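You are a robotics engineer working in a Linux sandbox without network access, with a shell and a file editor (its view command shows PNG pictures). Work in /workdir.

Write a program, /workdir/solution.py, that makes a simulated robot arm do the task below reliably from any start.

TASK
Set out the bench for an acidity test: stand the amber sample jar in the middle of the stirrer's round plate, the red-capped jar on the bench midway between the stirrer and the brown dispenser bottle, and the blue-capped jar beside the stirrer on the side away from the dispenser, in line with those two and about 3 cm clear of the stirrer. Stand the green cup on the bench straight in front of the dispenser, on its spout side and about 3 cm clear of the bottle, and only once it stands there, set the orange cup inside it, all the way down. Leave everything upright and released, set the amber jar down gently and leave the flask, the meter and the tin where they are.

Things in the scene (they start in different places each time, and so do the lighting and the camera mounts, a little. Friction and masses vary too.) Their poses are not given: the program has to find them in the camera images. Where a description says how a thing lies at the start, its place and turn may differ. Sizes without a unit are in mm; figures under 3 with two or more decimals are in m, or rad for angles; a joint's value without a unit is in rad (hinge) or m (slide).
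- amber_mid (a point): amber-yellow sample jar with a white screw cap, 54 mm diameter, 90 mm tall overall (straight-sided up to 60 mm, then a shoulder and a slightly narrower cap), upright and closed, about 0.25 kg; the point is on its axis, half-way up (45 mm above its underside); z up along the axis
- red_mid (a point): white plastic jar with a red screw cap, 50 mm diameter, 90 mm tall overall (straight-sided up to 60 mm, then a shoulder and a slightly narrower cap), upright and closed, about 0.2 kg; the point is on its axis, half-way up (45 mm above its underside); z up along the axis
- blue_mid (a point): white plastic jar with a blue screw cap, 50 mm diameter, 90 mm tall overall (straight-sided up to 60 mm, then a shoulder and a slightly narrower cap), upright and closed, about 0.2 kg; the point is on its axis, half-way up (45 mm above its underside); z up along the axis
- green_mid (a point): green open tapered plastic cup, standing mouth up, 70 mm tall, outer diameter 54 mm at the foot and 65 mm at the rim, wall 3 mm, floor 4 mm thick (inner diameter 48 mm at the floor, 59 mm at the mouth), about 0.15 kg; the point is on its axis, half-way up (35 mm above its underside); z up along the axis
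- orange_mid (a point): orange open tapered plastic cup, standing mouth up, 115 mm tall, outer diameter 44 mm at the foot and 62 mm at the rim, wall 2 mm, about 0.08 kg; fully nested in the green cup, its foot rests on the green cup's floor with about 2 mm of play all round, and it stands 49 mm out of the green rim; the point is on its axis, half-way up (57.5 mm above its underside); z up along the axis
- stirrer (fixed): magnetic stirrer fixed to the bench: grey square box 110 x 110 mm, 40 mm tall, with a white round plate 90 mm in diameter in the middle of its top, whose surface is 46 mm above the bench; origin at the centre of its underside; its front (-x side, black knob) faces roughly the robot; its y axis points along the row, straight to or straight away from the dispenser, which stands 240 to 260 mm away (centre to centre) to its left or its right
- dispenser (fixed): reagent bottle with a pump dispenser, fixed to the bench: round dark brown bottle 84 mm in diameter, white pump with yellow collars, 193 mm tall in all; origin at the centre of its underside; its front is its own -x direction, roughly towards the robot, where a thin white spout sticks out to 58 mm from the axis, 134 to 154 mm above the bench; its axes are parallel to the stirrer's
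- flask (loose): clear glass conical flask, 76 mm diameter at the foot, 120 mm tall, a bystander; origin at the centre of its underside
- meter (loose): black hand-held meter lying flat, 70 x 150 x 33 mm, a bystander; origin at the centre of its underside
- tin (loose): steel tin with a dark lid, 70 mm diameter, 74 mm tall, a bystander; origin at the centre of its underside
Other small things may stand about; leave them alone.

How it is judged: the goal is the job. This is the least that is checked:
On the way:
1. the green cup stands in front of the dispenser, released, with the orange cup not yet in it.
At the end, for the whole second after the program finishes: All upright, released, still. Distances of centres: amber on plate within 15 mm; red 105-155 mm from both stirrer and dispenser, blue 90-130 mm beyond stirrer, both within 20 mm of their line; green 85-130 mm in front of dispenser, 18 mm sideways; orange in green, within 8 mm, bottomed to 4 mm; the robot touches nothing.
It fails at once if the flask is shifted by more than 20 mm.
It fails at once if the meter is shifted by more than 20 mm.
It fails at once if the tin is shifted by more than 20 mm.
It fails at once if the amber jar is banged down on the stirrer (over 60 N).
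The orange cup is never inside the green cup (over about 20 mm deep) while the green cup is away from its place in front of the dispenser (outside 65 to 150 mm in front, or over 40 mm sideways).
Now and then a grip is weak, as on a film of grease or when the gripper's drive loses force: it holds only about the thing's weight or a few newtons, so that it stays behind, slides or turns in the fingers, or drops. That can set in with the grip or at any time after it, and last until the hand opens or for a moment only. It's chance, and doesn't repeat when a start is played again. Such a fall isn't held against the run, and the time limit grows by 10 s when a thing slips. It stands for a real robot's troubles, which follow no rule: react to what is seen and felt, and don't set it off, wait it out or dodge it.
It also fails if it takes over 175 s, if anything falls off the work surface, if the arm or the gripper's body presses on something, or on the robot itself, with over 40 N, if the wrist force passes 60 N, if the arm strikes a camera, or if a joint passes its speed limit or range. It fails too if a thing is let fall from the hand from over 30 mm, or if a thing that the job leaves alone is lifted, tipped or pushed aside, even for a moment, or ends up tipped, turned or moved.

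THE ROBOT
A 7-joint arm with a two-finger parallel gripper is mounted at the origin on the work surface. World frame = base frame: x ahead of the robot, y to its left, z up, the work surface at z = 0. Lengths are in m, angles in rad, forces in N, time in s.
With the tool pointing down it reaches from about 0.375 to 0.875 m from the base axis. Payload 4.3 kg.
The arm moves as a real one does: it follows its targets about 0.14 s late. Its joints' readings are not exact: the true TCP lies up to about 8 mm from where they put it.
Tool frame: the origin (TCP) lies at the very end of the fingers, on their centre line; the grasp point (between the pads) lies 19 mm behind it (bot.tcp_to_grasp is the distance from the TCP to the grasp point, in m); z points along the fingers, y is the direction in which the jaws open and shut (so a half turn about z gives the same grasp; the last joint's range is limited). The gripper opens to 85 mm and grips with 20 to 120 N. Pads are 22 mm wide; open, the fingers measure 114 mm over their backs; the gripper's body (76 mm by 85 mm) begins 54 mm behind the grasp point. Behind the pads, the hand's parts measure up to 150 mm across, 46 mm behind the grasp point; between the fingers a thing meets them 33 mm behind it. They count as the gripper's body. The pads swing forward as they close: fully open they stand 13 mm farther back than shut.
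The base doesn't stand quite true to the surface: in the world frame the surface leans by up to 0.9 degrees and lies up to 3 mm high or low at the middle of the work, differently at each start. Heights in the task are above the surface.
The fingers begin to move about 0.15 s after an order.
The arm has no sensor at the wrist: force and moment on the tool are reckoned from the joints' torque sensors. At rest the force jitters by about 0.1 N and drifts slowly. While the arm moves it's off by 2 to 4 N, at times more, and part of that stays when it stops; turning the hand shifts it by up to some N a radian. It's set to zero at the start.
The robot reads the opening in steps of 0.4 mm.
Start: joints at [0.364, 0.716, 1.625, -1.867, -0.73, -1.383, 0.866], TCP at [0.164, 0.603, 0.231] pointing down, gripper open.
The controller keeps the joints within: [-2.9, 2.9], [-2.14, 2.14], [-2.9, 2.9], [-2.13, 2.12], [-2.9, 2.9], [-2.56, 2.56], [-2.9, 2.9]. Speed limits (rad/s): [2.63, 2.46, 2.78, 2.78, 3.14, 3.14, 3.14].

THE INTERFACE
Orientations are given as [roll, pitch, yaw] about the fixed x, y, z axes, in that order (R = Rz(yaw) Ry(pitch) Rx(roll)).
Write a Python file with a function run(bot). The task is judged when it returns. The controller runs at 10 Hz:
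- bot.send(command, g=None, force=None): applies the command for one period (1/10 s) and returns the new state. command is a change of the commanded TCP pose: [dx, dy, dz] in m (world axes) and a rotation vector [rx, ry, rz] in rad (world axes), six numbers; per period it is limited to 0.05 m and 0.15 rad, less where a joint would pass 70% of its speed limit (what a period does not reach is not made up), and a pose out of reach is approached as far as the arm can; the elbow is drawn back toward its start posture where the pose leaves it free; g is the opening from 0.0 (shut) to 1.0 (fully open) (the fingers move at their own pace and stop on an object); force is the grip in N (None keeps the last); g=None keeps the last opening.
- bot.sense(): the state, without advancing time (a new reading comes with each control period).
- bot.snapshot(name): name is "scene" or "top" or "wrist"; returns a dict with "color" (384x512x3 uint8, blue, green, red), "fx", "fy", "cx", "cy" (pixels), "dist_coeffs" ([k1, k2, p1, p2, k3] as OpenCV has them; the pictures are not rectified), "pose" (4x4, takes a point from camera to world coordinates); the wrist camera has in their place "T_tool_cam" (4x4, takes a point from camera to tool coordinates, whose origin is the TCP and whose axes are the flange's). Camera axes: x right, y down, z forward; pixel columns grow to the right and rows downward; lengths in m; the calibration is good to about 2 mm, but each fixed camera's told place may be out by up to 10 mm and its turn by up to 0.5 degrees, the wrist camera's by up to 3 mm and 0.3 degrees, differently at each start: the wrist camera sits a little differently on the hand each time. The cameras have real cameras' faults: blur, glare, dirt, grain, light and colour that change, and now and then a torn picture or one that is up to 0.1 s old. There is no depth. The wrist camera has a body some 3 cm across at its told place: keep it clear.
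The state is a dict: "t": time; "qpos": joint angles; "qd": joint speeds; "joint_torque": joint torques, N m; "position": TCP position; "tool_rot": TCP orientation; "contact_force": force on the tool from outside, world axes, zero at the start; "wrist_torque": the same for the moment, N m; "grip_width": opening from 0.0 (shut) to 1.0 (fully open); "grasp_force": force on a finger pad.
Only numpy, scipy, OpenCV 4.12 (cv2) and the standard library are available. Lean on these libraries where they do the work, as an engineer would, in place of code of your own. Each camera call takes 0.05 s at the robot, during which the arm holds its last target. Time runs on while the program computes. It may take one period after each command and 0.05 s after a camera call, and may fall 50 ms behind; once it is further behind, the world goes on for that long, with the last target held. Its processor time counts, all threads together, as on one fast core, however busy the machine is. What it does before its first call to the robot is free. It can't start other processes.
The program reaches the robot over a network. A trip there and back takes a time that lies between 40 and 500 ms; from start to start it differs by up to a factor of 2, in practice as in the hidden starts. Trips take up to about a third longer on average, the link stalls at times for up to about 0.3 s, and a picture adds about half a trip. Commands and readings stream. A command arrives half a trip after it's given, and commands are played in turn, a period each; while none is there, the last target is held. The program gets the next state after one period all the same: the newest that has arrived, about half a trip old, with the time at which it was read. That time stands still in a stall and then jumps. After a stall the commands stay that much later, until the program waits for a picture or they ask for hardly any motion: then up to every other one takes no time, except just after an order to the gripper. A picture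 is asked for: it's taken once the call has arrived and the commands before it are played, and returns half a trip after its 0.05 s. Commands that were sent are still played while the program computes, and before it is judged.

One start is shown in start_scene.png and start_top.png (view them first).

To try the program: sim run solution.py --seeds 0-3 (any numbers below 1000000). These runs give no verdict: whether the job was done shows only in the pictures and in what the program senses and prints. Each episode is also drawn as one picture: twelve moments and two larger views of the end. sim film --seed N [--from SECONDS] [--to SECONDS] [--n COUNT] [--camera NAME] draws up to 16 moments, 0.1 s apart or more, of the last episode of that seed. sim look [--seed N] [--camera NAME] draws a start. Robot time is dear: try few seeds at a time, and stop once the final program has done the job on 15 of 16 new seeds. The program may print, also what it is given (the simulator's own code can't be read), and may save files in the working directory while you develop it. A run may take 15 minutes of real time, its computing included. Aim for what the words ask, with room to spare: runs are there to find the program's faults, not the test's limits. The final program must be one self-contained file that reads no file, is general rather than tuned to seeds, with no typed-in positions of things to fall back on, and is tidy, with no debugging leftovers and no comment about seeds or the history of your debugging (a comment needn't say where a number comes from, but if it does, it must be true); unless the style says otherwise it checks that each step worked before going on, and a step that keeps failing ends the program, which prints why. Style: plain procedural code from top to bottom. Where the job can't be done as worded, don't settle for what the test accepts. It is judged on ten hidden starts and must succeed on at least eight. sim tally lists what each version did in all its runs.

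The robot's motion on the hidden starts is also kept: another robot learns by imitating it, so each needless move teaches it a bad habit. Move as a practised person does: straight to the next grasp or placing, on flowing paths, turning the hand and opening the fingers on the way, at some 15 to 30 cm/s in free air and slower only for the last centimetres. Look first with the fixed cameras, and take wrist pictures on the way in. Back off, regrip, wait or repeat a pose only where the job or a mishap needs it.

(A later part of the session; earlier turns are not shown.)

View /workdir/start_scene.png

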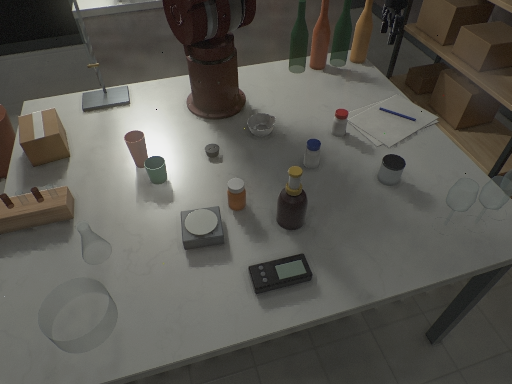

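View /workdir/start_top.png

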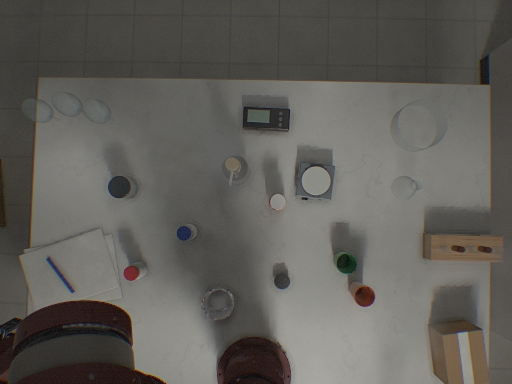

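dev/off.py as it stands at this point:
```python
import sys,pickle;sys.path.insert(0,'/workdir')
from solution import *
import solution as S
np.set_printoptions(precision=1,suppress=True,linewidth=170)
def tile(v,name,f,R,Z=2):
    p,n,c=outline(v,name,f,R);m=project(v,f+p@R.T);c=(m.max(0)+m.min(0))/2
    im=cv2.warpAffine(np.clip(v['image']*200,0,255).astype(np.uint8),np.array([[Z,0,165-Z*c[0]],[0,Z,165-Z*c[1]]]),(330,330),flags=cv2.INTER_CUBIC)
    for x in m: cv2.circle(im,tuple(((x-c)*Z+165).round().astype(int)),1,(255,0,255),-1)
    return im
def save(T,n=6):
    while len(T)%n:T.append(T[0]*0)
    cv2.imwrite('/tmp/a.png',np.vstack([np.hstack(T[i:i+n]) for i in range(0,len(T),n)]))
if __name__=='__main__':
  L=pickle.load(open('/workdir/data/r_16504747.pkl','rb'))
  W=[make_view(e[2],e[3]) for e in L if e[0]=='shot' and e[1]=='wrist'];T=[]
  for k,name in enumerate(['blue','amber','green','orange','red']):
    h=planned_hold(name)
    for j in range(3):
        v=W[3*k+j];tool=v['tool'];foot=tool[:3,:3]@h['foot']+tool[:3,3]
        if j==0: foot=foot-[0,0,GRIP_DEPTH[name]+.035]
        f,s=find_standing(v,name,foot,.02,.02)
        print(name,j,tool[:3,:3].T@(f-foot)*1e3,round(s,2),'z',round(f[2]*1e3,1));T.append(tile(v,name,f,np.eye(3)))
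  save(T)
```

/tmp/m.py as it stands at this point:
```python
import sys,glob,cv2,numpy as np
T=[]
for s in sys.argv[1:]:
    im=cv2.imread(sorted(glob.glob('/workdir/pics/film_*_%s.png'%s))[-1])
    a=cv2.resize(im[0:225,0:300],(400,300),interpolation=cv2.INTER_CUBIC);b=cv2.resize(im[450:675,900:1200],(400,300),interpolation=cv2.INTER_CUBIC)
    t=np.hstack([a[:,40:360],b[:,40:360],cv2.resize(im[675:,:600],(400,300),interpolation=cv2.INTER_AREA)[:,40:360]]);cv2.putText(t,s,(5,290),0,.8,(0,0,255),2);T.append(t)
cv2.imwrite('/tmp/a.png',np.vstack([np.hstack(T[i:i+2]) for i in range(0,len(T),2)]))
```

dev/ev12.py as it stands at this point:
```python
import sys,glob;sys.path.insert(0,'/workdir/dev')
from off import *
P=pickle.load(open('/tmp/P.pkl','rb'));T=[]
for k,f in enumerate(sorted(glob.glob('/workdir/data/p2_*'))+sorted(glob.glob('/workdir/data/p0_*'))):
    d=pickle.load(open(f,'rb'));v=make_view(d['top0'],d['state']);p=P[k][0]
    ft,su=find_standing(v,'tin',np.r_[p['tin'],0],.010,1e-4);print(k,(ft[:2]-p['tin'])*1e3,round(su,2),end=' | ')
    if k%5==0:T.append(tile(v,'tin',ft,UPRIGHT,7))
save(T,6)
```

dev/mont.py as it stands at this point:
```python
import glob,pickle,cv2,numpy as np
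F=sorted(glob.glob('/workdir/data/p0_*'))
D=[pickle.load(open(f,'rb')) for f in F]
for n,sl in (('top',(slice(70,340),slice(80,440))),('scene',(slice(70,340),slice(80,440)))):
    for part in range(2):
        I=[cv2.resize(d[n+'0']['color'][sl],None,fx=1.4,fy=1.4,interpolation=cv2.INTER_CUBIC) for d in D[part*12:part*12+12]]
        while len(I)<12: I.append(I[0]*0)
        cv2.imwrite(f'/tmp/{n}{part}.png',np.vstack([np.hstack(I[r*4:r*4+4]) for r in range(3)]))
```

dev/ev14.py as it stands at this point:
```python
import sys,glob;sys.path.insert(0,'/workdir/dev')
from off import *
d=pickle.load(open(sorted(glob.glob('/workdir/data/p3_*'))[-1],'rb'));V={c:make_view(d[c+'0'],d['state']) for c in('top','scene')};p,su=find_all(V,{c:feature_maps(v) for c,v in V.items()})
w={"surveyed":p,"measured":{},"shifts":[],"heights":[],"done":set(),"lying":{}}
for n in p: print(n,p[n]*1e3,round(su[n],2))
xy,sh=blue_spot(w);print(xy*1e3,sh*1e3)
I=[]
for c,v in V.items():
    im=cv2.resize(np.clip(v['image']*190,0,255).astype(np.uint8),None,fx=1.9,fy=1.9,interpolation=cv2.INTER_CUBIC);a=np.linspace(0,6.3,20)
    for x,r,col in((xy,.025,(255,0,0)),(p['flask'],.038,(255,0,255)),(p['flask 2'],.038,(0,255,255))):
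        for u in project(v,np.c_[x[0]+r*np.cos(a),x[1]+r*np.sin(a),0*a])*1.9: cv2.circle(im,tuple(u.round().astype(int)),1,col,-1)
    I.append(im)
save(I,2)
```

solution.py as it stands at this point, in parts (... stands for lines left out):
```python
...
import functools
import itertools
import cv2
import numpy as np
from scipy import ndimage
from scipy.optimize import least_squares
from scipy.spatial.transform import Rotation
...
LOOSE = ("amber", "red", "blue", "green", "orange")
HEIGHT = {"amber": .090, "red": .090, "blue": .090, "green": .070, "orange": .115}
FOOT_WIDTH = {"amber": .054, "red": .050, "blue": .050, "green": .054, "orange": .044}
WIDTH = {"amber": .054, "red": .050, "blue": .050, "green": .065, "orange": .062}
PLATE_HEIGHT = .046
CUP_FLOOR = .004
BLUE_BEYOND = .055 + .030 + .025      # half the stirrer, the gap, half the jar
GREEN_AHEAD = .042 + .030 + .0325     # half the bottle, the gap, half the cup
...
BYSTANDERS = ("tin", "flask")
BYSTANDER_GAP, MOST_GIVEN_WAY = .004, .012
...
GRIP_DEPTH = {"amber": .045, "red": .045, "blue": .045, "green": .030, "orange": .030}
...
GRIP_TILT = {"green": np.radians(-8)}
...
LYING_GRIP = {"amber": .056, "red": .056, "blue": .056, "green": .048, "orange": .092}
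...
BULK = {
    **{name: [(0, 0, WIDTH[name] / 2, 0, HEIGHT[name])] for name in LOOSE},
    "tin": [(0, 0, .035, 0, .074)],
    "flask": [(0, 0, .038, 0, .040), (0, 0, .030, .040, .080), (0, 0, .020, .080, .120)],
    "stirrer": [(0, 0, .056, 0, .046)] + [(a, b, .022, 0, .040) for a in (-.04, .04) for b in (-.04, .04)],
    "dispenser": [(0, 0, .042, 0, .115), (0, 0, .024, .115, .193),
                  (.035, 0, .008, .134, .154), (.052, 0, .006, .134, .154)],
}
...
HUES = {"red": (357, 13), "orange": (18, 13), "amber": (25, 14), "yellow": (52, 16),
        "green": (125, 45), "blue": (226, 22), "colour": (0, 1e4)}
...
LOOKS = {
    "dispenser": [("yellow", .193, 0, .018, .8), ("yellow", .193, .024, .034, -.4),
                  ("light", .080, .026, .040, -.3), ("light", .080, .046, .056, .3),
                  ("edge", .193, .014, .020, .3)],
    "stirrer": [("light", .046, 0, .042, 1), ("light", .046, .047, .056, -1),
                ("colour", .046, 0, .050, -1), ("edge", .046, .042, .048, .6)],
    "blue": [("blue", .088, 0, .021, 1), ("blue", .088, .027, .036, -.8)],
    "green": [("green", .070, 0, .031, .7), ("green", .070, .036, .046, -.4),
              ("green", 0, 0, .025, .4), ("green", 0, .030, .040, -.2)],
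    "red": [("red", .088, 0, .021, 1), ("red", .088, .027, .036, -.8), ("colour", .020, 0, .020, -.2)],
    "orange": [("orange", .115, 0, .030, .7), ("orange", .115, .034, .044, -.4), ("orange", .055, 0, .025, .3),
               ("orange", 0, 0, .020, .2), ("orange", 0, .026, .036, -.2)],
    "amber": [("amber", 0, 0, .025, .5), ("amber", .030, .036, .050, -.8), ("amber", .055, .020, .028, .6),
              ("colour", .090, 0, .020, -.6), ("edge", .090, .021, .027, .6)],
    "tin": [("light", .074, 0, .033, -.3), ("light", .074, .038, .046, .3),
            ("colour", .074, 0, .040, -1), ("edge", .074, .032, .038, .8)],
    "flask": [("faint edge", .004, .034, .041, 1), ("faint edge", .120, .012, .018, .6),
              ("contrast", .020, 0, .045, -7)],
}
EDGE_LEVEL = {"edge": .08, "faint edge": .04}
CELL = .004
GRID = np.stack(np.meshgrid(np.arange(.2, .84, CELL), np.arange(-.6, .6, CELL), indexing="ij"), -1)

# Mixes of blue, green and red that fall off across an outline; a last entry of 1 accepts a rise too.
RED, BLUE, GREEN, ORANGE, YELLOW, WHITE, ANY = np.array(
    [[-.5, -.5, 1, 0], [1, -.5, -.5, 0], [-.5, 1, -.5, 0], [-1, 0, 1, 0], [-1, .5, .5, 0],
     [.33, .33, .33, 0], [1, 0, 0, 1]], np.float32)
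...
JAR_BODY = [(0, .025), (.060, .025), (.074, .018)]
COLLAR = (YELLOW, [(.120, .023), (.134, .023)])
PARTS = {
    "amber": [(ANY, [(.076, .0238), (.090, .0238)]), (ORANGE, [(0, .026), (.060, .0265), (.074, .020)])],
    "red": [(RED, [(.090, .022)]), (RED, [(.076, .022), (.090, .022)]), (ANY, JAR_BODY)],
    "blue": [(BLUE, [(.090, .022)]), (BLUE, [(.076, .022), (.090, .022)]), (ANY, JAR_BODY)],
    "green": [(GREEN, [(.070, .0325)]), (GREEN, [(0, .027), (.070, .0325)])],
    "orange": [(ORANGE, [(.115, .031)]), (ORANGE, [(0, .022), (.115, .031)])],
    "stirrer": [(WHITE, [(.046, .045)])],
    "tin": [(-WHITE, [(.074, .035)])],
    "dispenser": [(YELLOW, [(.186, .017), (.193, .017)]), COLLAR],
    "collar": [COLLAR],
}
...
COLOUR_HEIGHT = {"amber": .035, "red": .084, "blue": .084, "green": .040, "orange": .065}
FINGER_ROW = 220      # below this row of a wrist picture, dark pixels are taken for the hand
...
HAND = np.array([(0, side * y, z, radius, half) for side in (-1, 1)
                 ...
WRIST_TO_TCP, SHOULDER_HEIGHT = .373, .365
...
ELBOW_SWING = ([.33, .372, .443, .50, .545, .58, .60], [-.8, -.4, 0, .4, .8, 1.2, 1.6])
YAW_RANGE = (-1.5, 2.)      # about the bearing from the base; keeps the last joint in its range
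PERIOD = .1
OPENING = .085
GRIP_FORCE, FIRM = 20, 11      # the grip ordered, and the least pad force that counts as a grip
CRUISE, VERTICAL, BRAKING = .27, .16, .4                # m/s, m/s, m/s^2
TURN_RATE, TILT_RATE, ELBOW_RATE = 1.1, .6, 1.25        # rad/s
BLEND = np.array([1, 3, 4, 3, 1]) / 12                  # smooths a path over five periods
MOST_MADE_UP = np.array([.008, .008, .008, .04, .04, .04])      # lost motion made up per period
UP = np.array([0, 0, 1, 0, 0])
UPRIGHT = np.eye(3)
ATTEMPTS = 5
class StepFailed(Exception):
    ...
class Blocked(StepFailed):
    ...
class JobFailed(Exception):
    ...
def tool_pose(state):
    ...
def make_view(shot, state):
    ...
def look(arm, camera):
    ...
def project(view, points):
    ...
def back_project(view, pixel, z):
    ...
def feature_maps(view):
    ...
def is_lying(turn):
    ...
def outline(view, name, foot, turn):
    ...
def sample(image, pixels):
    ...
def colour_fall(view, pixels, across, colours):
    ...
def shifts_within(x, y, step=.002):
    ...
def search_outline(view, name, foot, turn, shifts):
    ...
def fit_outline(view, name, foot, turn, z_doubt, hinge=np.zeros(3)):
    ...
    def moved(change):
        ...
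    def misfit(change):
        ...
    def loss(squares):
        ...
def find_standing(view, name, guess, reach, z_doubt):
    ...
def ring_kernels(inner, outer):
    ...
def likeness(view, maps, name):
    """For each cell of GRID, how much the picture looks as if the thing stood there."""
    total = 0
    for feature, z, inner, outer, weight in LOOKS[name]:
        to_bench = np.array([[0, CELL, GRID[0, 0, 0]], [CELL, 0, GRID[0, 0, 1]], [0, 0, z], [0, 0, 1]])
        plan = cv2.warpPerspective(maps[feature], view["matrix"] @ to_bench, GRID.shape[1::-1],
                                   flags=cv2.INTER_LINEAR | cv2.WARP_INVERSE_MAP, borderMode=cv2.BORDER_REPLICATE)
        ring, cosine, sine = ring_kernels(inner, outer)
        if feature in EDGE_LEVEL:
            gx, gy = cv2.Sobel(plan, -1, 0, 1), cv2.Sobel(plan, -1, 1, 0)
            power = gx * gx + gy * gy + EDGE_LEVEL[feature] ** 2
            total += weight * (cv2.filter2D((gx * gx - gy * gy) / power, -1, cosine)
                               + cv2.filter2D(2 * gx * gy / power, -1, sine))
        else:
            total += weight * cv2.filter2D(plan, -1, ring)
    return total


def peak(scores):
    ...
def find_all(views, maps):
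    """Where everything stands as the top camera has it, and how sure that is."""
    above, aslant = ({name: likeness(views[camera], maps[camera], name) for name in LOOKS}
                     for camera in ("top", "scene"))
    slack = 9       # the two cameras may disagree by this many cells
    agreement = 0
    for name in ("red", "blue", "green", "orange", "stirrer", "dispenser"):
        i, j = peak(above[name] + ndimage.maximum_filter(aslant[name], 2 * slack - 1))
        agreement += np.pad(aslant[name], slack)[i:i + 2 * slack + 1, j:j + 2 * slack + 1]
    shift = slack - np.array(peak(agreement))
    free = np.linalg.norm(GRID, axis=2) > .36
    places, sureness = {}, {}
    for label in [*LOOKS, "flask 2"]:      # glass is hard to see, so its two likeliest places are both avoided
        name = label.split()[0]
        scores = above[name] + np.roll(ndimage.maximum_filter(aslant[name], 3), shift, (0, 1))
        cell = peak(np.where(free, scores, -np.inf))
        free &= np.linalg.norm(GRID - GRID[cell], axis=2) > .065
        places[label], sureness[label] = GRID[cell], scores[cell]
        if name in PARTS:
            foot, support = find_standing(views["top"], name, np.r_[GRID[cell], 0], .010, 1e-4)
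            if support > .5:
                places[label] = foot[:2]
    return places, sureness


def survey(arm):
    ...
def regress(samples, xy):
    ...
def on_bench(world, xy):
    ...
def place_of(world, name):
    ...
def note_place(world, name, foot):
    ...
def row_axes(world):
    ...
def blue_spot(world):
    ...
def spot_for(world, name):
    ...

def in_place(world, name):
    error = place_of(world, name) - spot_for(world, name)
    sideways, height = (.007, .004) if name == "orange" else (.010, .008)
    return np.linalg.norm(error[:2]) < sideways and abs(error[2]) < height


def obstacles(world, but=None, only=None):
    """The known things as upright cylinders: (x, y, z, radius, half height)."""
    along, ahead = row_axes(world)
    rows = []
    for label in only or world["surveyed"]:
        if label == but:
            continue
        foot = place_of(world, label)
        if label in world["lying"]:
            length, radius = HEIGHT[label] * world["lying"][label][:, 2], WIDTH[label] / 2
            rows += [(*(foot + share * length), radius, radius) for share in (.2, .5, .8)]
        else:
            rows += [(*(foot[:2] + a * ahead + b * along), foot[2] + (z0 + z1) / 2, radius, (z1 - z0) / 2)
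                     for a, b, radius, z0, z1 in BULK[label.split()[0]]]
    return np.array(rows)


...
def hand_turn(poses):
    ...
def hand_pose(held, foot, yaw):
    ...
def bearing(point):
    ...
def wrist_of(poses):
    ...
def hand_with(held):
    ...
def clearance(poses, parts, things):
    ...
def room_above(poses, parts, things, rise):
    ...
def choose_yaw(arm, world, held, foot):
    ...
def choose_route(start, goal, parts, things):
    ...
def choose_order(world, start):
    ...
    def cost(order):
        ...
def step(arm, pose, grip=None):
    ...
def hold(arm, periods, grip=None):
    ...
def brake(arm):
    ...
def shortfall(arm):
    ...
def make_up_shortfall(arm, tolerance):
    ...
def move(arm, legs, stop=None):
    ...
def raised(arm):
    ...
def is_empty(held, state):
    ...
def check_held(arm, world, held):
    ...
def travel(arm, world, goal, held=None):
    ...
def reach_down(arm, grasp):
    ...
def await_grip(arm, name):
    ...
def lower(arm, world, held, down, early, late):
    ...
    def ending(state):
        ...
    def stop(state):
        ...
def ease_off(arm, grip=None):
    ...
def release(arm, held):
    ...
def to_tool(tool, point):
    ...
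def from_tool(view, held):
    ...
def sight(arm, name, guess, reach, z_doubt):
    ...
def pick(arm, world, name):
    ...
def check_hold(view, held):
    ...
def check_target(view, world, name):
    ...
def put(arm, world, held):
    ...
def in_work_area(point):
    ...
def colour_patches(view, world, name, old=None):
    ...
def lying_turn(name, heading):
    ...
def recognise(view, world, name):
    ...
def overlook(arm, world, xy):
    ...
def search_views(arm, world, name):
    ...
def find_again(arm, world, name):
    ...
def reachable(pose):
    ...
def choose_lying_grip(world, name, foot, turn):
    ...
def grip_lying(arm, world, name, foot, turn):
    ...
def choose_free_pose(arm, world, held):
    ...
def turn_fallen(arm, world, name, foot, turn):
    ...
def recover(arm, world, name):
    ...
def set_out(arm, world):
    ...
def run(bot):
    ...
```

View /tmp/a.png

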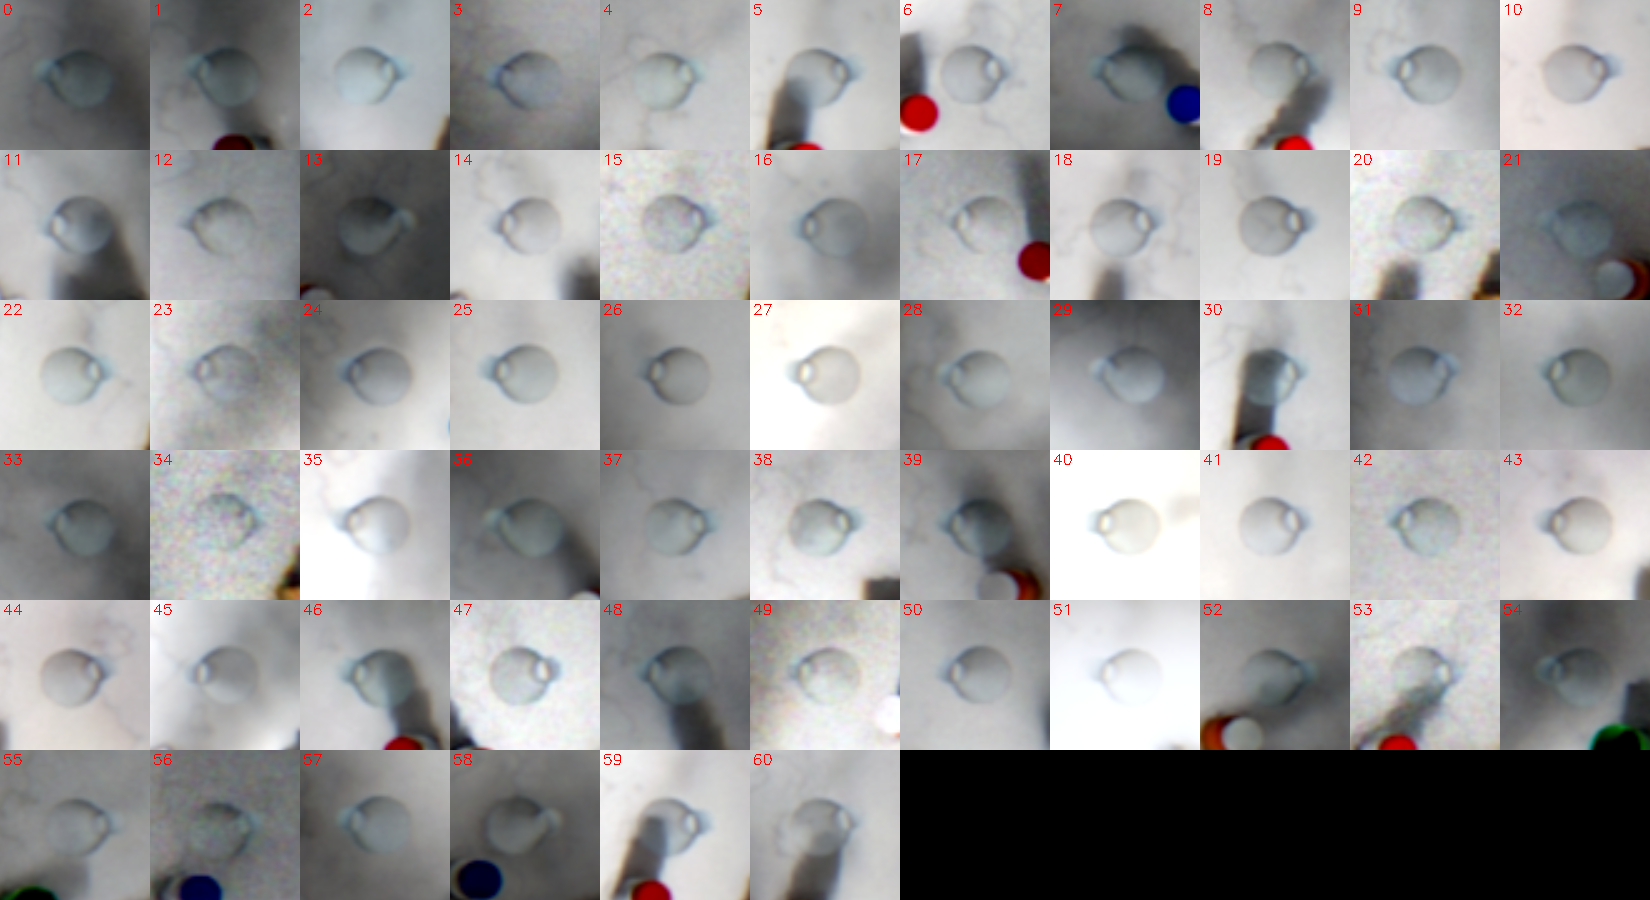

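```bash
cd /workdir && cat > dev/fl3.py <<'E'
import sys;sys.path.insert(0,'/workdir/dev')
from off import *
from scipy.optimize import minimize
np.set_printoptions(precision=2)
looks,D=pickle.load(open('/tmp/fl.pkl','rb'))
def score(X,w): return np.tensordot(w,X[:,0],1)+ndimage.maximum_filter(np.tensordot(w,X[:,1],1),3)
def cands(X,free,c,w):
    a=np.tensordot(w,X[:,1],1);sc=score(X,w);near=np.linalg.norm(GRID-GRID[c],axis=2)
    neg=np.argwhere((ndimage.maximum_filter(sc,5)==sc)&free&(near>.02));neg=neg[np.argsort(-sc[tuple(neg.T)])[:40]]
    pos=peak(np.where(near<.007,sc,-99))
    def ft(i,j):
        i0,j0=max(i-1,0),max(j-1,0);di,dj=peak(a[i0:i+2,j0:j+2]);return X[:,0,i,j]+X[:,1,i0+di,j0+dj]
    return ft(*pos),np.array([ft(*n) for n in neg]),sc[pos]-sc[tuple(neg[0])]
def fit(idx,P,N,use):
    def L(v):
        t=0;g=0
        for k in idx:
            d=(N[k]-P[k])[:,use];e=np.exp(np.clip(10*d@v,-50,50));t+=np.log1p(e.sum());g=g+10*e@d/(1+e.sum())
        return t+(v*sd[use])@(v*sd[use])*30,g+60*v*sd[use]**2
    r=minimize(L,np.zeros(len(use)),jac=True);w=np.zeros(len(looks));w[use]=r.x;return w,r.fun
w=np.zeros(len(looks));w[:3]=1,.6,-7
C=[cands(*d,w) for d in D];P=[c[0] for c in C];N=[c[1] for c in C];print('old',np.sort([c[2] for c in C])[:10])
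sd=np.vstack(N).std(0)
for it in range(3):
    w,_=fit(range(61),P,N,list(range(len(looks))));C=[cands(*d,w) for d in D];P=[c[0] for c in C];N=[np.vstack([n,c[1]]) for n,c in zip(N,C)];print(np.sort([c[2] for c in C])[:6])
use=[0]
for n in range(6):
    use.append(min((u for u in range(len(looks)) if u not in use),key=lambda u:fit(range(61),P,N,use+[u])[1]))
    w,_=fit(range(61),P,N,use);C=[cands(*d,w) for d in D];N=[np.vstack([n,c[1]]) for n,c in zip(N,C)]
    cv=[]
    for f in range(4):
        wf,_=fit([k for k in range(61) if k%4!=f],P,N,use);cv+=[cands(*D[k],wf)[2] for k in range(61) if k%4==f]
    print(use,w[use],'cv',np.sort(cv)[:6],np.median(cv))
for u in use:print(u,looks[u])
E
python3 dev/fl3.py
```

```text
old [-0.36 -0.34 -0.32 -0.29 -0.17 -0.16 -0.09 -0.09 -0.02  0.05]
[0.2  0.2  0.2  0.28 0.28 0.34]
[0.22 0.25 0.28 0.32 0.35 0.4 ]
[0.24 0.29 0.3  0.33 0.35 0.45]
[0, 9] [ 1.97 -1.12] cv [-0.64 -0.49 -0.48 -0.35 -0.34 -0.29] 0.1826667191234821
[0, 9, 14] [ 1.96 -0.92 -5.97] cv [-0.19 -0.16 -0.11 -0.05 -0.03  0.02] 0.6663753940793768
[0, 9, 14, 1] [ 1.86 -0.77 -4.66  0.63] cv [-0.35 -0.25 -0.23 -0.22  0.17  0.23] 0.759119721842773
[0, 9, 14, 1, 10] [ 1.74 -0.74 -3.53  0.88 -0.9 ] cv [-0.31  0.03  0.04  0.12  0.22  0.27] 0.7684242447962395
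[0, 9, 14, 1, 10, 5] [ 1.71 -0.81 -4.08  0.92 -0.93  0.57] cv [0.01 0.02 0.21 0.23 0.23 0.26] 0.8813211673247012
[0, 9, 14, 1, 10, 5, 20] [ 1.78 -0.78 -3.16  0.83 -0.94  0.64  2.58] cv [0.08 0.22 0.23 0.29 0.34 0.36] 0.8886149801073353
0 [('faint edge', 0.004, 0.034, 0.041, 1)]
9 [('faint edge', 0.004, 0.022, 0.03, 1)]
14 [('contrast', 0.02, 0.045, 0.06, 1)]
1 [('faint edge', 0.12, 0.012, 0.018, 1)]
10 [('faint edge', 0.12, 0.022, 0.03, 1)]
5 [('faint edge', 0.06, 0.021, 0.028, 1)]
20 [('light', 0, 0, 0.028, 1), ('light', 0.004, 0.03, 0.038, -1)]
```

```bash
cd /workdir && cat > /tmp/e.py <<'E'
exec(open('dev/ed.py').read())
between('''    "flask": [("faint edge", .004''','''}
EDGE_LEVEL''','''    # Glass shows as thin, faint outlines; the negative rings tell it from the soft edge of a shadow.
    "flask": [("faint edge", .004, .034, .041, 1.8), ("faint edge", .004, .022, .030, -.8),
              ("faint edge", .060, .021, .028, .6),
              ("faint edge", .120, .012, .018, .8), ("faint edge", .120, .022, .030, -.9),
              ("light", 0, 0, .028, 2.5), ("light", .004, .030, .038, -2.5), ("contrast", .020, .045, .060, -3.2)],
''')
rep('''    for label in [*LOOKS, "flask 2"]:      # glass is hard to see, so its two likeliest places are both avoided
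        name = label.split()[0]
''','''    for name in LOOKS:
''')
rep('places[label], sureness[label] =','places[name], sureness[name] =')
rep('places[label] = foot[:2]','places[name] = foot[:2]')
i=s.index('def obstacles');j=s.index('# ----',i)
s=s[:i]+s[i:j].replace('label.split()[0]','name').replace('label','name')+s[j:]
done()
E
python3 /tmp/e.py; grep -n "label" solution.py; awk 'length>120{print FNR": "length}' solution.py; sed -n '/^def obstacles/,/^# ---/p' solution.py
cat > dev/fl4.py <<'E'
import sys,glob;sys.path.insert(0,'/workdir/dev')
from off import *
looks,D=pickle.load(open('/tmp/fl.pkl','rb'));E=[]
for k,f in enumerate(sorted(glob.glob('/workdir/data/p2_*'))+sorted(glob.glob('/workdir/data/p0_*'))+sorted(glob.glob('/workdir/data/p3_*'))):
    d=pickle.load(open(f,'rb'));V={c:make_view(d[c+'0'],d['state']) for c in('top','scene')};p,su=find_all(V,{c:feature_maps(v) for c,v in V.items()})
    E.append(np.linalg.norm(p['flask']-GRID[D[k][2]])*1e3)
print(np.sort(E)[-8:])
for f in sorted(glob.glob('/workdir/data/r_*')):
    L=[e for e in pickle.load(open(f,'rb')) if e[0]=='shot'][:2];V={e[1]:make_view(e[2],e[3]) for e in L};p,su=find_all(V,{c:feature_maps(v) for c,v in V.items()});print((p['flask']*1e3).round(),end=' ')
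E
python3 dev/fl4.py
```

```text
def obstacles(world, but=None, only=None):
    """The known things as upright cylinders: (x, y, z, radius, half height)."""
    along, ahead = row_axes(world)
    rows = []
    for name in only or world["surveyed"]:
        if name == but:
            continue
        foot = place_of(world, name)
        if name in world["lying"]:
            length, radius = HEIGHT[name] * world["lying"][name][:, 2], WIDTH[name] / 2
            rows += [(*(foot + share * length), radius, radius) for share in (.2, .5, .8)]
        else:
            rows += [(*(foot[:2] + a * ahead + b * along), foot[2] + (z0 + z1) / 2, radius, (z1 - z0) / 2)
                     for a, b, radius, z0, z1 in BULK[name]]
    return np.array(rows)


# ---------------------------------------------------------------- planning
[ 5.7  5.7  5.7  5.7  8.   8.9 12.  12.6]
[568. 456.] [560. 444.] [ 620. -432.] [544. 432.] [612. 428.] [544. 432.] [564. 424.] [ 620. -432.] [ 616. -412.] [612. 440.] [580. 428.] [612. 440.] [580. 428.] [ 592. -456.] [580. 428.] [ 560. -412.] [564. 424.] [604. 440.] [584. 432.] [ 576. -452.] [ 620. -464.] [ 616. -440.] [ 592. -428.] [600. 432.] [584. 460.] [588. 400.] [612. 440.] [ 620. -380.] [ 596. -416.] [560. 372.] [604. 392.] [604. 392.] [588. 424.] [588. 424.]
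```

```bash
cd /workdir && md5sum solution.py; sim run solution.py --seeds 407,500-506 2>&1 | cut -c1-170 | grep -v "drawn\|printed:"; python3 /tmp/m.py 407 500 501 502 503 504 505 506
```

View /tmp/a.png

```text
176d15a5bcdc685bc418ac7e6406b2df  solution.py
seed 407: ran (54.98 s, 0.82 s of it while the program computed)
  peaks (forces smoothed over 0.04 s; joint_speed as a share of its limit): {'wrist_N': 30.72, 'joint_speed': 0.63}
    The bench is set out.
seed 500: ran (52.43 s, 1.21 s of it while the program computed)
  peaks (forces smoothed over 0.04 s; joint_speed as a share of its limit): {'wrist_N': 33.96, 'joint_speed': 0.69}
    The bench is set out.
seed 501: ran (54.73 s, 0.62 s of it while the program computed)
  peaks (forces smoothed over 0.04 s; joint_speed as a share of its limit): {'wrist_N': 27.86, 'joint_speed': 0.66}
    The bench is set out.
seed 502: ran (54.22 s, 0.68 s of it while the program computed)
  peaks (forces smoothed over 0.04 s; joint_speed as a share of its limit): {'wrist_N': 33.58, 'joint_speed': 0.64}
    orange: a slide was felt 51 mm above its spot, looking again
    The bench is set out.
seed 503: ran (54.01 s, 0.97 s of it while the program computed)
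  peaks (forces smoothed over 0.04 s; joint_speed as a share of its limit): {'wrist_N': 29.83, 'joint_speed': 0.66}
    The bench is set out.
seed 504: ran (58.3 s, 1.18 s of it while the program computed)
  peaks (forces smoothed over 0.04 s; joint_speed as a share of its limit): {'wrist_N': 30.45, 'joint_speed': 0.63}
    amber: it slipped out of the hand
    The bench is set out.
seed 505: ran (53.52 s, 1.01 s of it while the program computed)
  peaks (forces smoothed over 0.04 s; joint_speed as a share of its limit): {'wrist_N': 29.46, 'joint_speed': 0.59}
    The bench is set out.
seed 506: ran (59.88 s, 0.76 s of it while the program computed)
  peaks (forces smoothed over 0.04 s; joint_speed as a share of its limit): {'wrist_N': 32.69, 'joint_speed': 0.64}
    The bench is set out.
8 run
```

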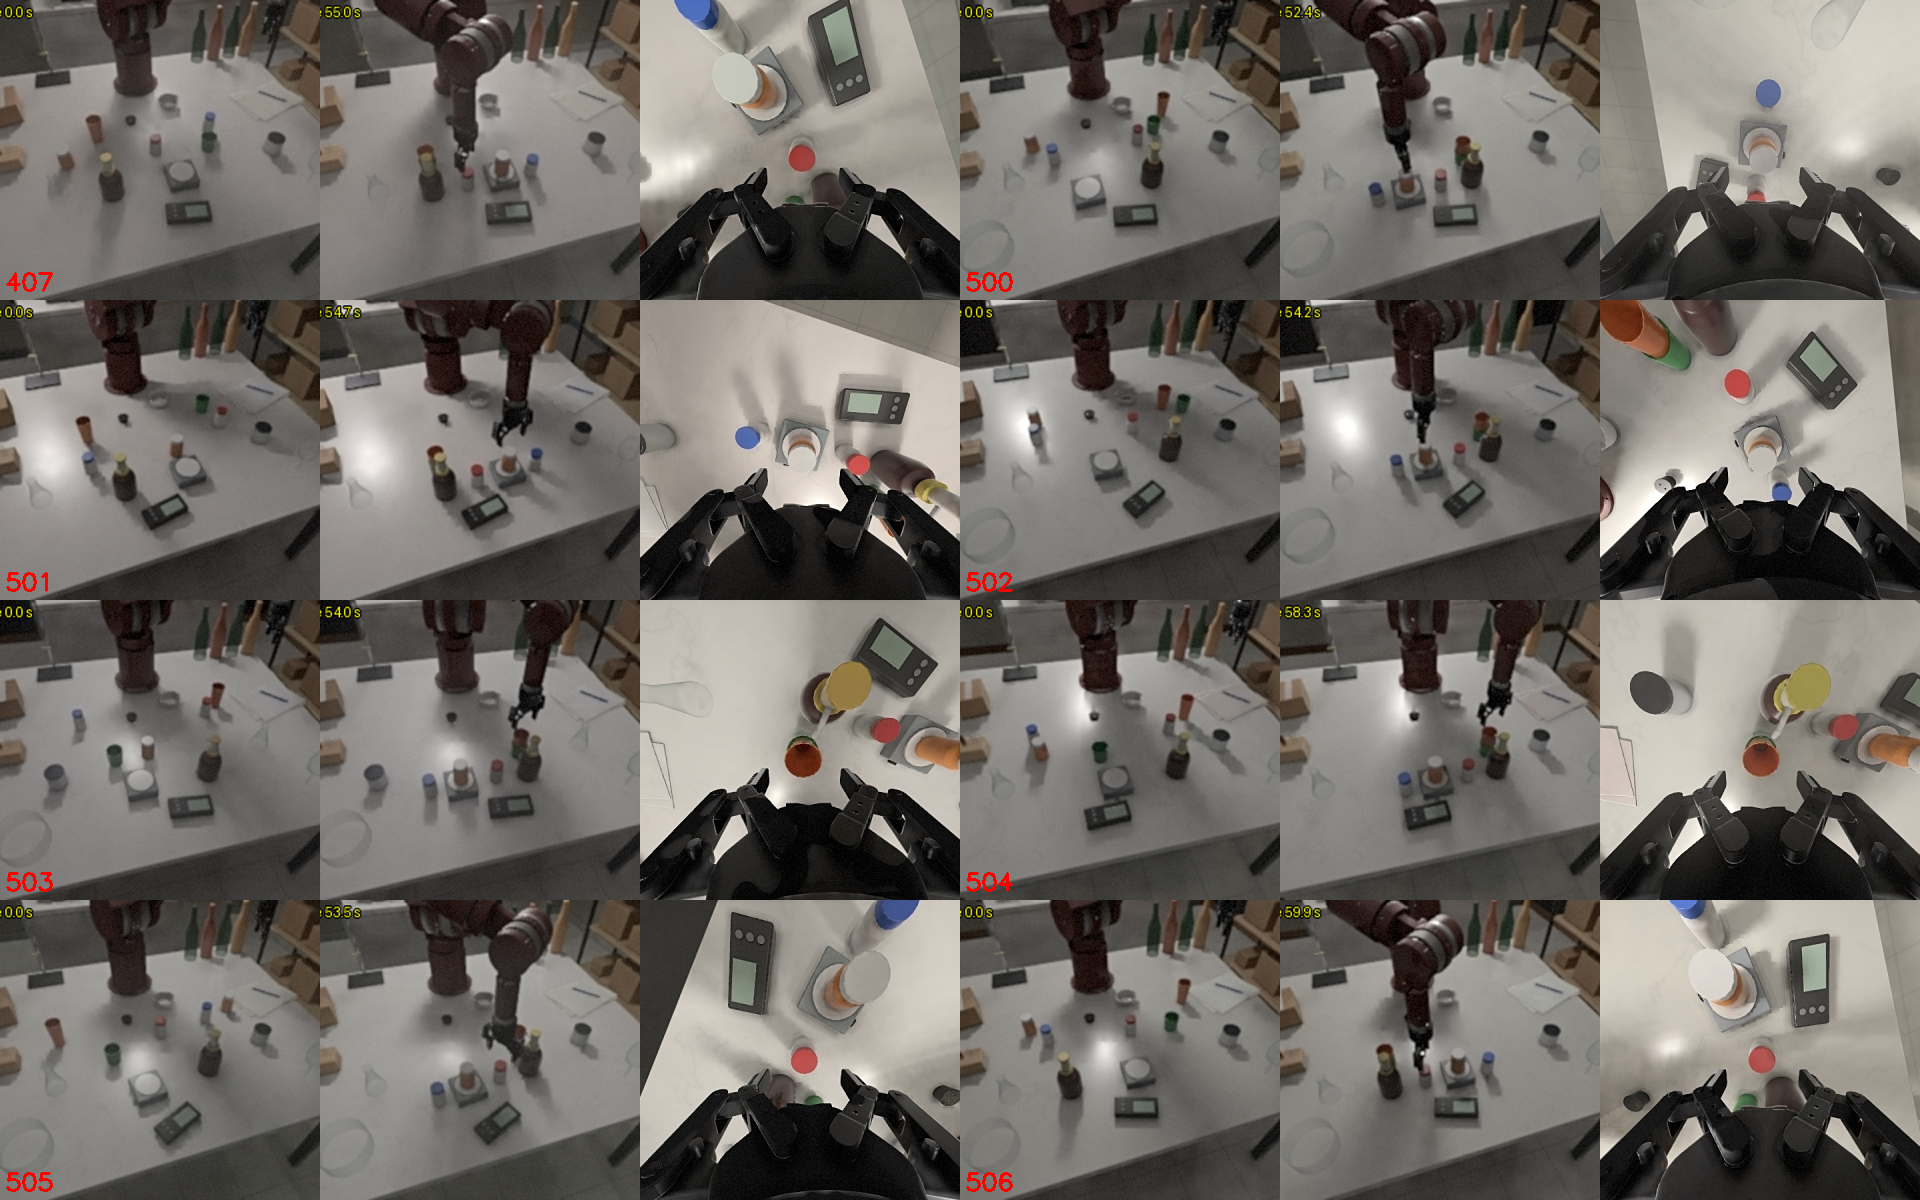

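```bash
cd /workdir && sim run solution.py --seeds 507-515 2>&1 | cut -c1-170 | grep -v "drawn\|printed:"; python3 /tmp/m.py 507 508 509 510 511 512 513 514 515 515; md5sum solution.py; sim tally | tail -30 | cut -c1-220
```

View /tmp/a.png

```text
seed 507: ran (58.09 s, 0.68 s of it while the program computed)
  peaks (forces smoothed over 0.04 s; joint_speed as a share of its limit): {'wrist_N': 30.67, 'joint_speed': 0.64}
    amber: it slipped out of the hand
    The bench is set out.
seed 508: ran (48.83 s, 0.83 s of it while the program computed)
  peaks (forces smoothed over 0.04 s; joint_speed as a share of its limit): {'wrist_N': 29.92, 'joint_speed': 0.51}
    The bench is set out.
seed 509: ran (56.89 s, 0.94 s of it while the program computed)
  peaks (forces smoothed over 0.04 s; joint_speed as a share of its limit): {'wrist_N': 28.39, 'joint_speed': 0.59}
    The bench is set out.
seed 510: ran (58.67 s, 1.26 s of it while the program computed)
  peaks (forces smoothed over 0.04 s; joint_speed as a share of its limit): {'wrist_N': 31.67, 'joint_speed': 0.63}
    green: it slipped out of the hand
    The bench is set out.
seed 511: ran (62.41 s, 1.23 s of it while the program computed)
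  peaks (forces smoothed over 0.04 s; joint_speed as a share of its limit): {'wrist_N': 32.56, 'joint_speed': 0.56}
    The bench is set out.
seed 512: ran (58.46 s, 1.07 s of it while the program computed)
  peaks (forces smoothed over 0.04 s; joint_speed as a share of its limit): {'wrist_N': 28.4, 'joint_speed': 0.6}
    The bench is set out.
seed 513: ran (56.39 s, 0.92 s of it while the program computed)
  peaks (forces smoothed over 0.04 s; joint_speed as a share of its limit): {'wrist_N': 35.45, 'joint_speed': 0.52}
    The bench is set out.
seed 514: ran (52.53 s, 1.11 s of it while the program computed)
  peaks (forces smoothed over 0.04 s; joint_speed as a share of its limit): {'wrist_N': 32.21, 'joint_speed': 0.55}
    The bench is set out.
seed 515: ran (58.23 s, 1.2 s of it while the program computed)
  peaks (forces smoothed over 0.04 s; joint_speed as a share of its limit): {'wrist_N': 28.26, 'joint_speed': 0.55}
    The bench is set out.
9 run
176d15a5bcdc685bc418ac7e6406b2df  solution.py
versions 1-7: 46 runs
version 8, dev/probe0.py: 40 runs, on seeds 100-139; peak wrist force 0 N, highest fall 0 mm, largest shift of a thing to be left alone 0 mm
version 9, dev/drop.py: 2 runs, on seeds 9,30; peak wrist force 32 N, highest fall 91 mm, largest shift of a thing to be left alone 13 mm
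version 10, solution.py: 4 runs, on seeds 200-203; peak wrist force 38 N, highest fall 5 mm, largest shift of a thing to be left alone 32 mm
version 11, dev/wrap2.py: 2 runs, on seeds 119,201; peak wrist force 38 N, highest fall 0 mm, largest shift of a thing to be left alone 0 mm
version 12, solution.py: 16 runs, on seeds 300-315; peak wrist force 57 N, highest fall 0 mm, largest shift of a thing to be left alone 0 mm
version 13, dev/wrap3.py: 2 runs, on seeds 310,314; peak wrist force 51 N, highest fall 0 mm, largest shift of a thing to be left alone 0 mm
version 14, dev/drop2.py: 2 runs, on seeds 310,313; peak wrist force 35 N, highest fall 0 mm, largest shift of a thing to be left alone 0 mm
version 15, dev/drop2.py: 1 runs, on seeds 313; peak wrist force 27 N, highest fall 0 mm, largest shift of a thing to be left alone 0 mm
version 16, dev/probe2.py: 1 runs, on seeds 313; peak wrist force 2 N, highest fall 0 mm, largest shift of a thing to be left alone 0 mm
version 17, solution.py: 8 runs, on seeds 400-407; peak wrist force 32 N, highest fall 0 mm, largest shift of a thing to be left alone 0 mm
version 18, dev/probe3.py: 1 runs, on seeds 407; peak wrist force 0 N, highest fall 0 mm, largest shift of a thing to be left alone 0 mm
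version 19, solution.py as it stands: 17 runs, on seeds 407,500-515; peak wrist force 36 N, highest fall 0 mm, largest shift of a thing to be left alone 0 mm
```

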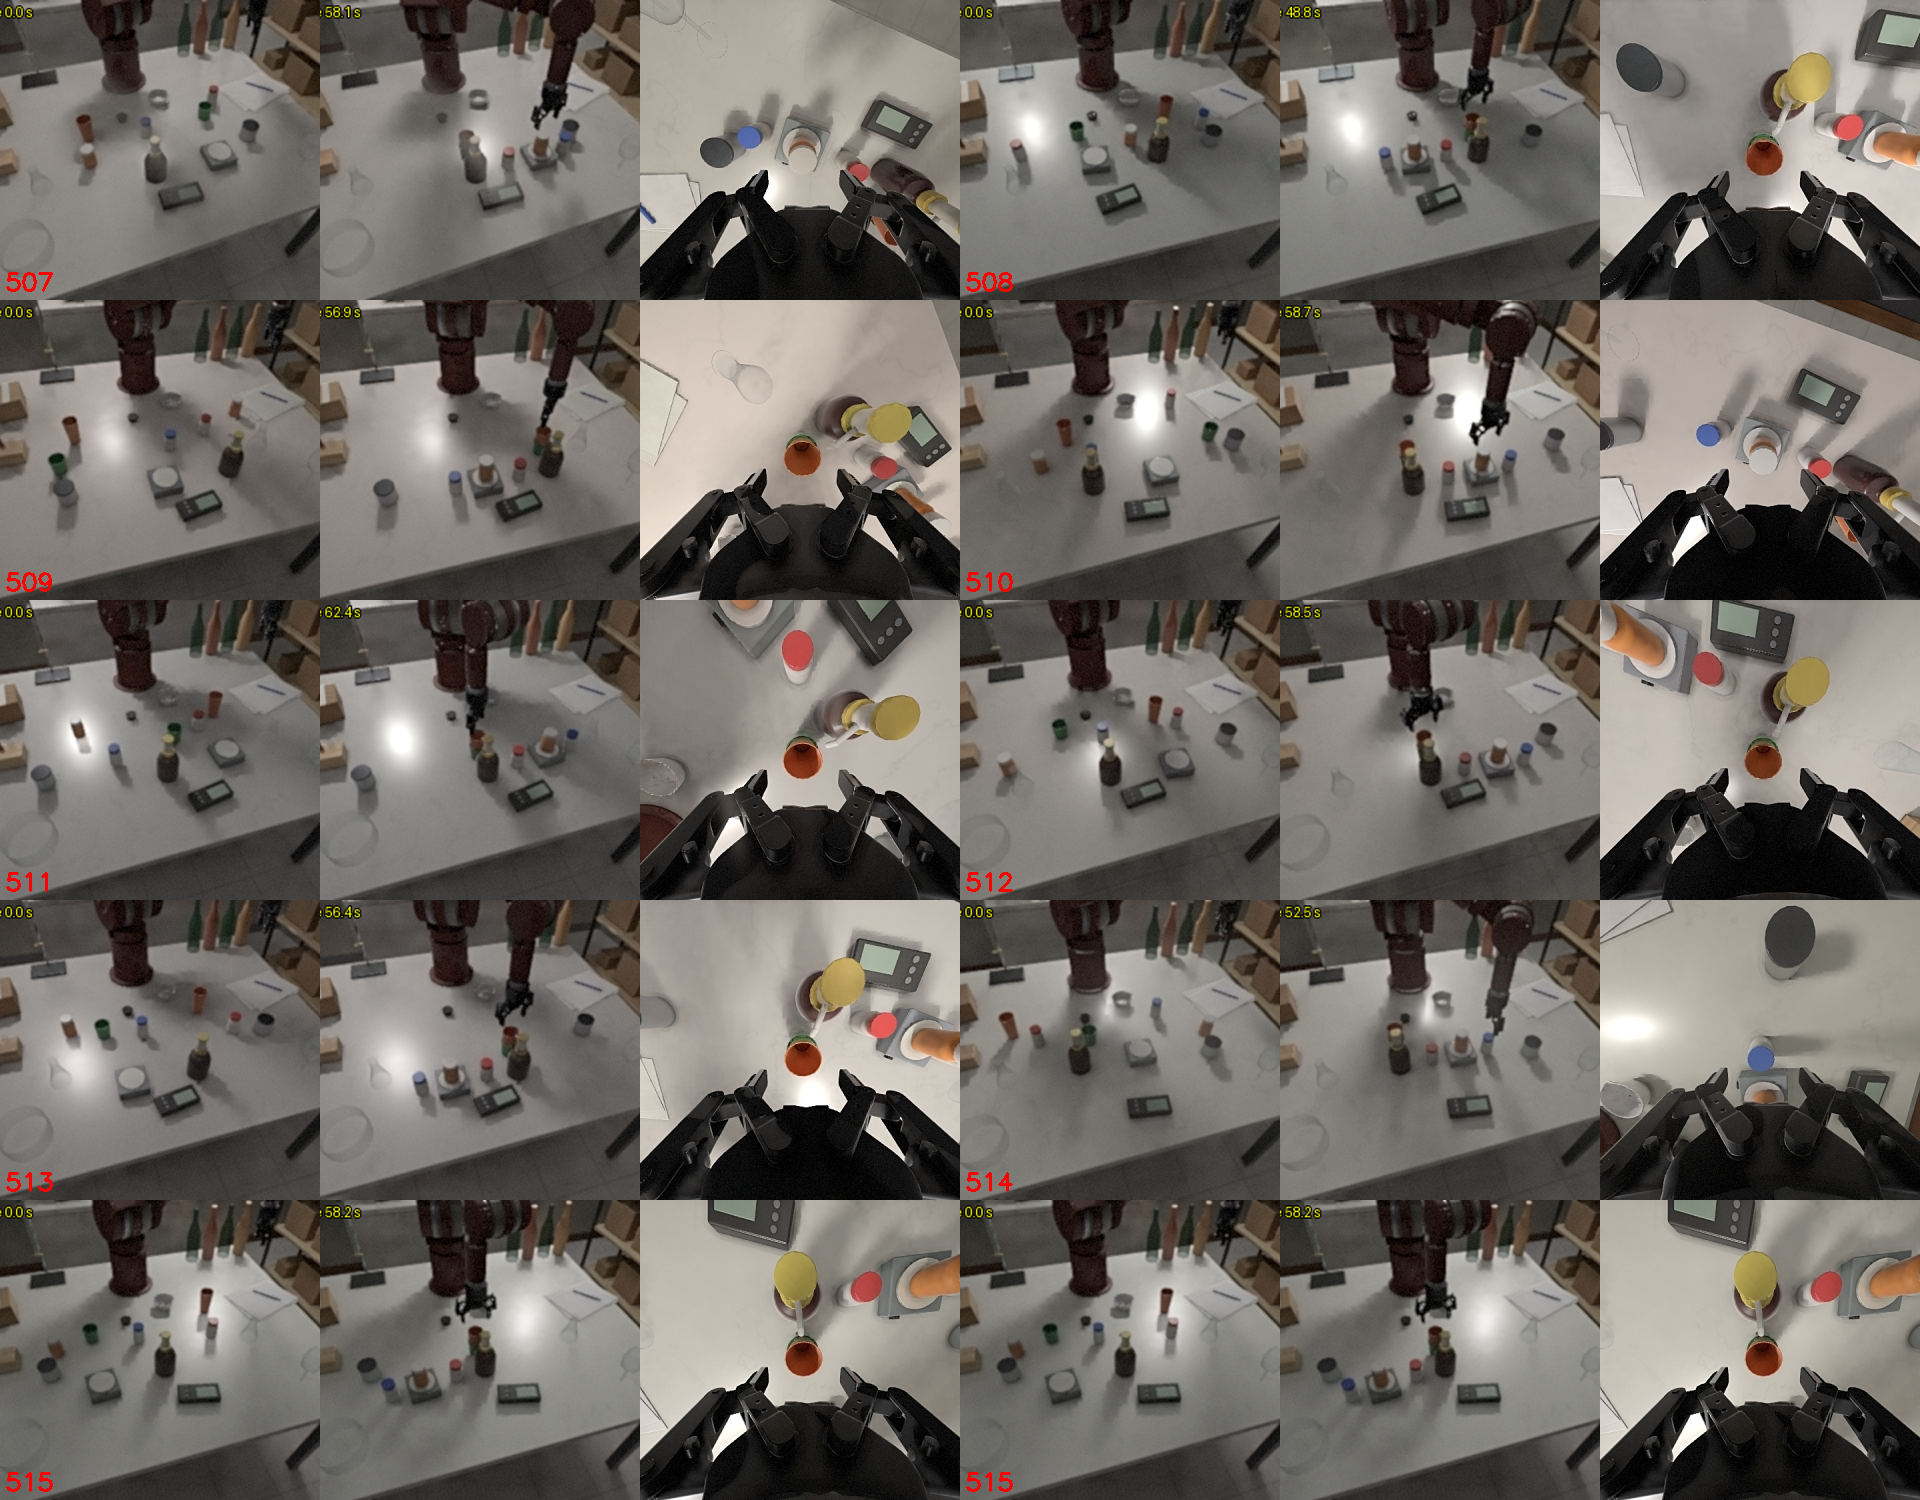

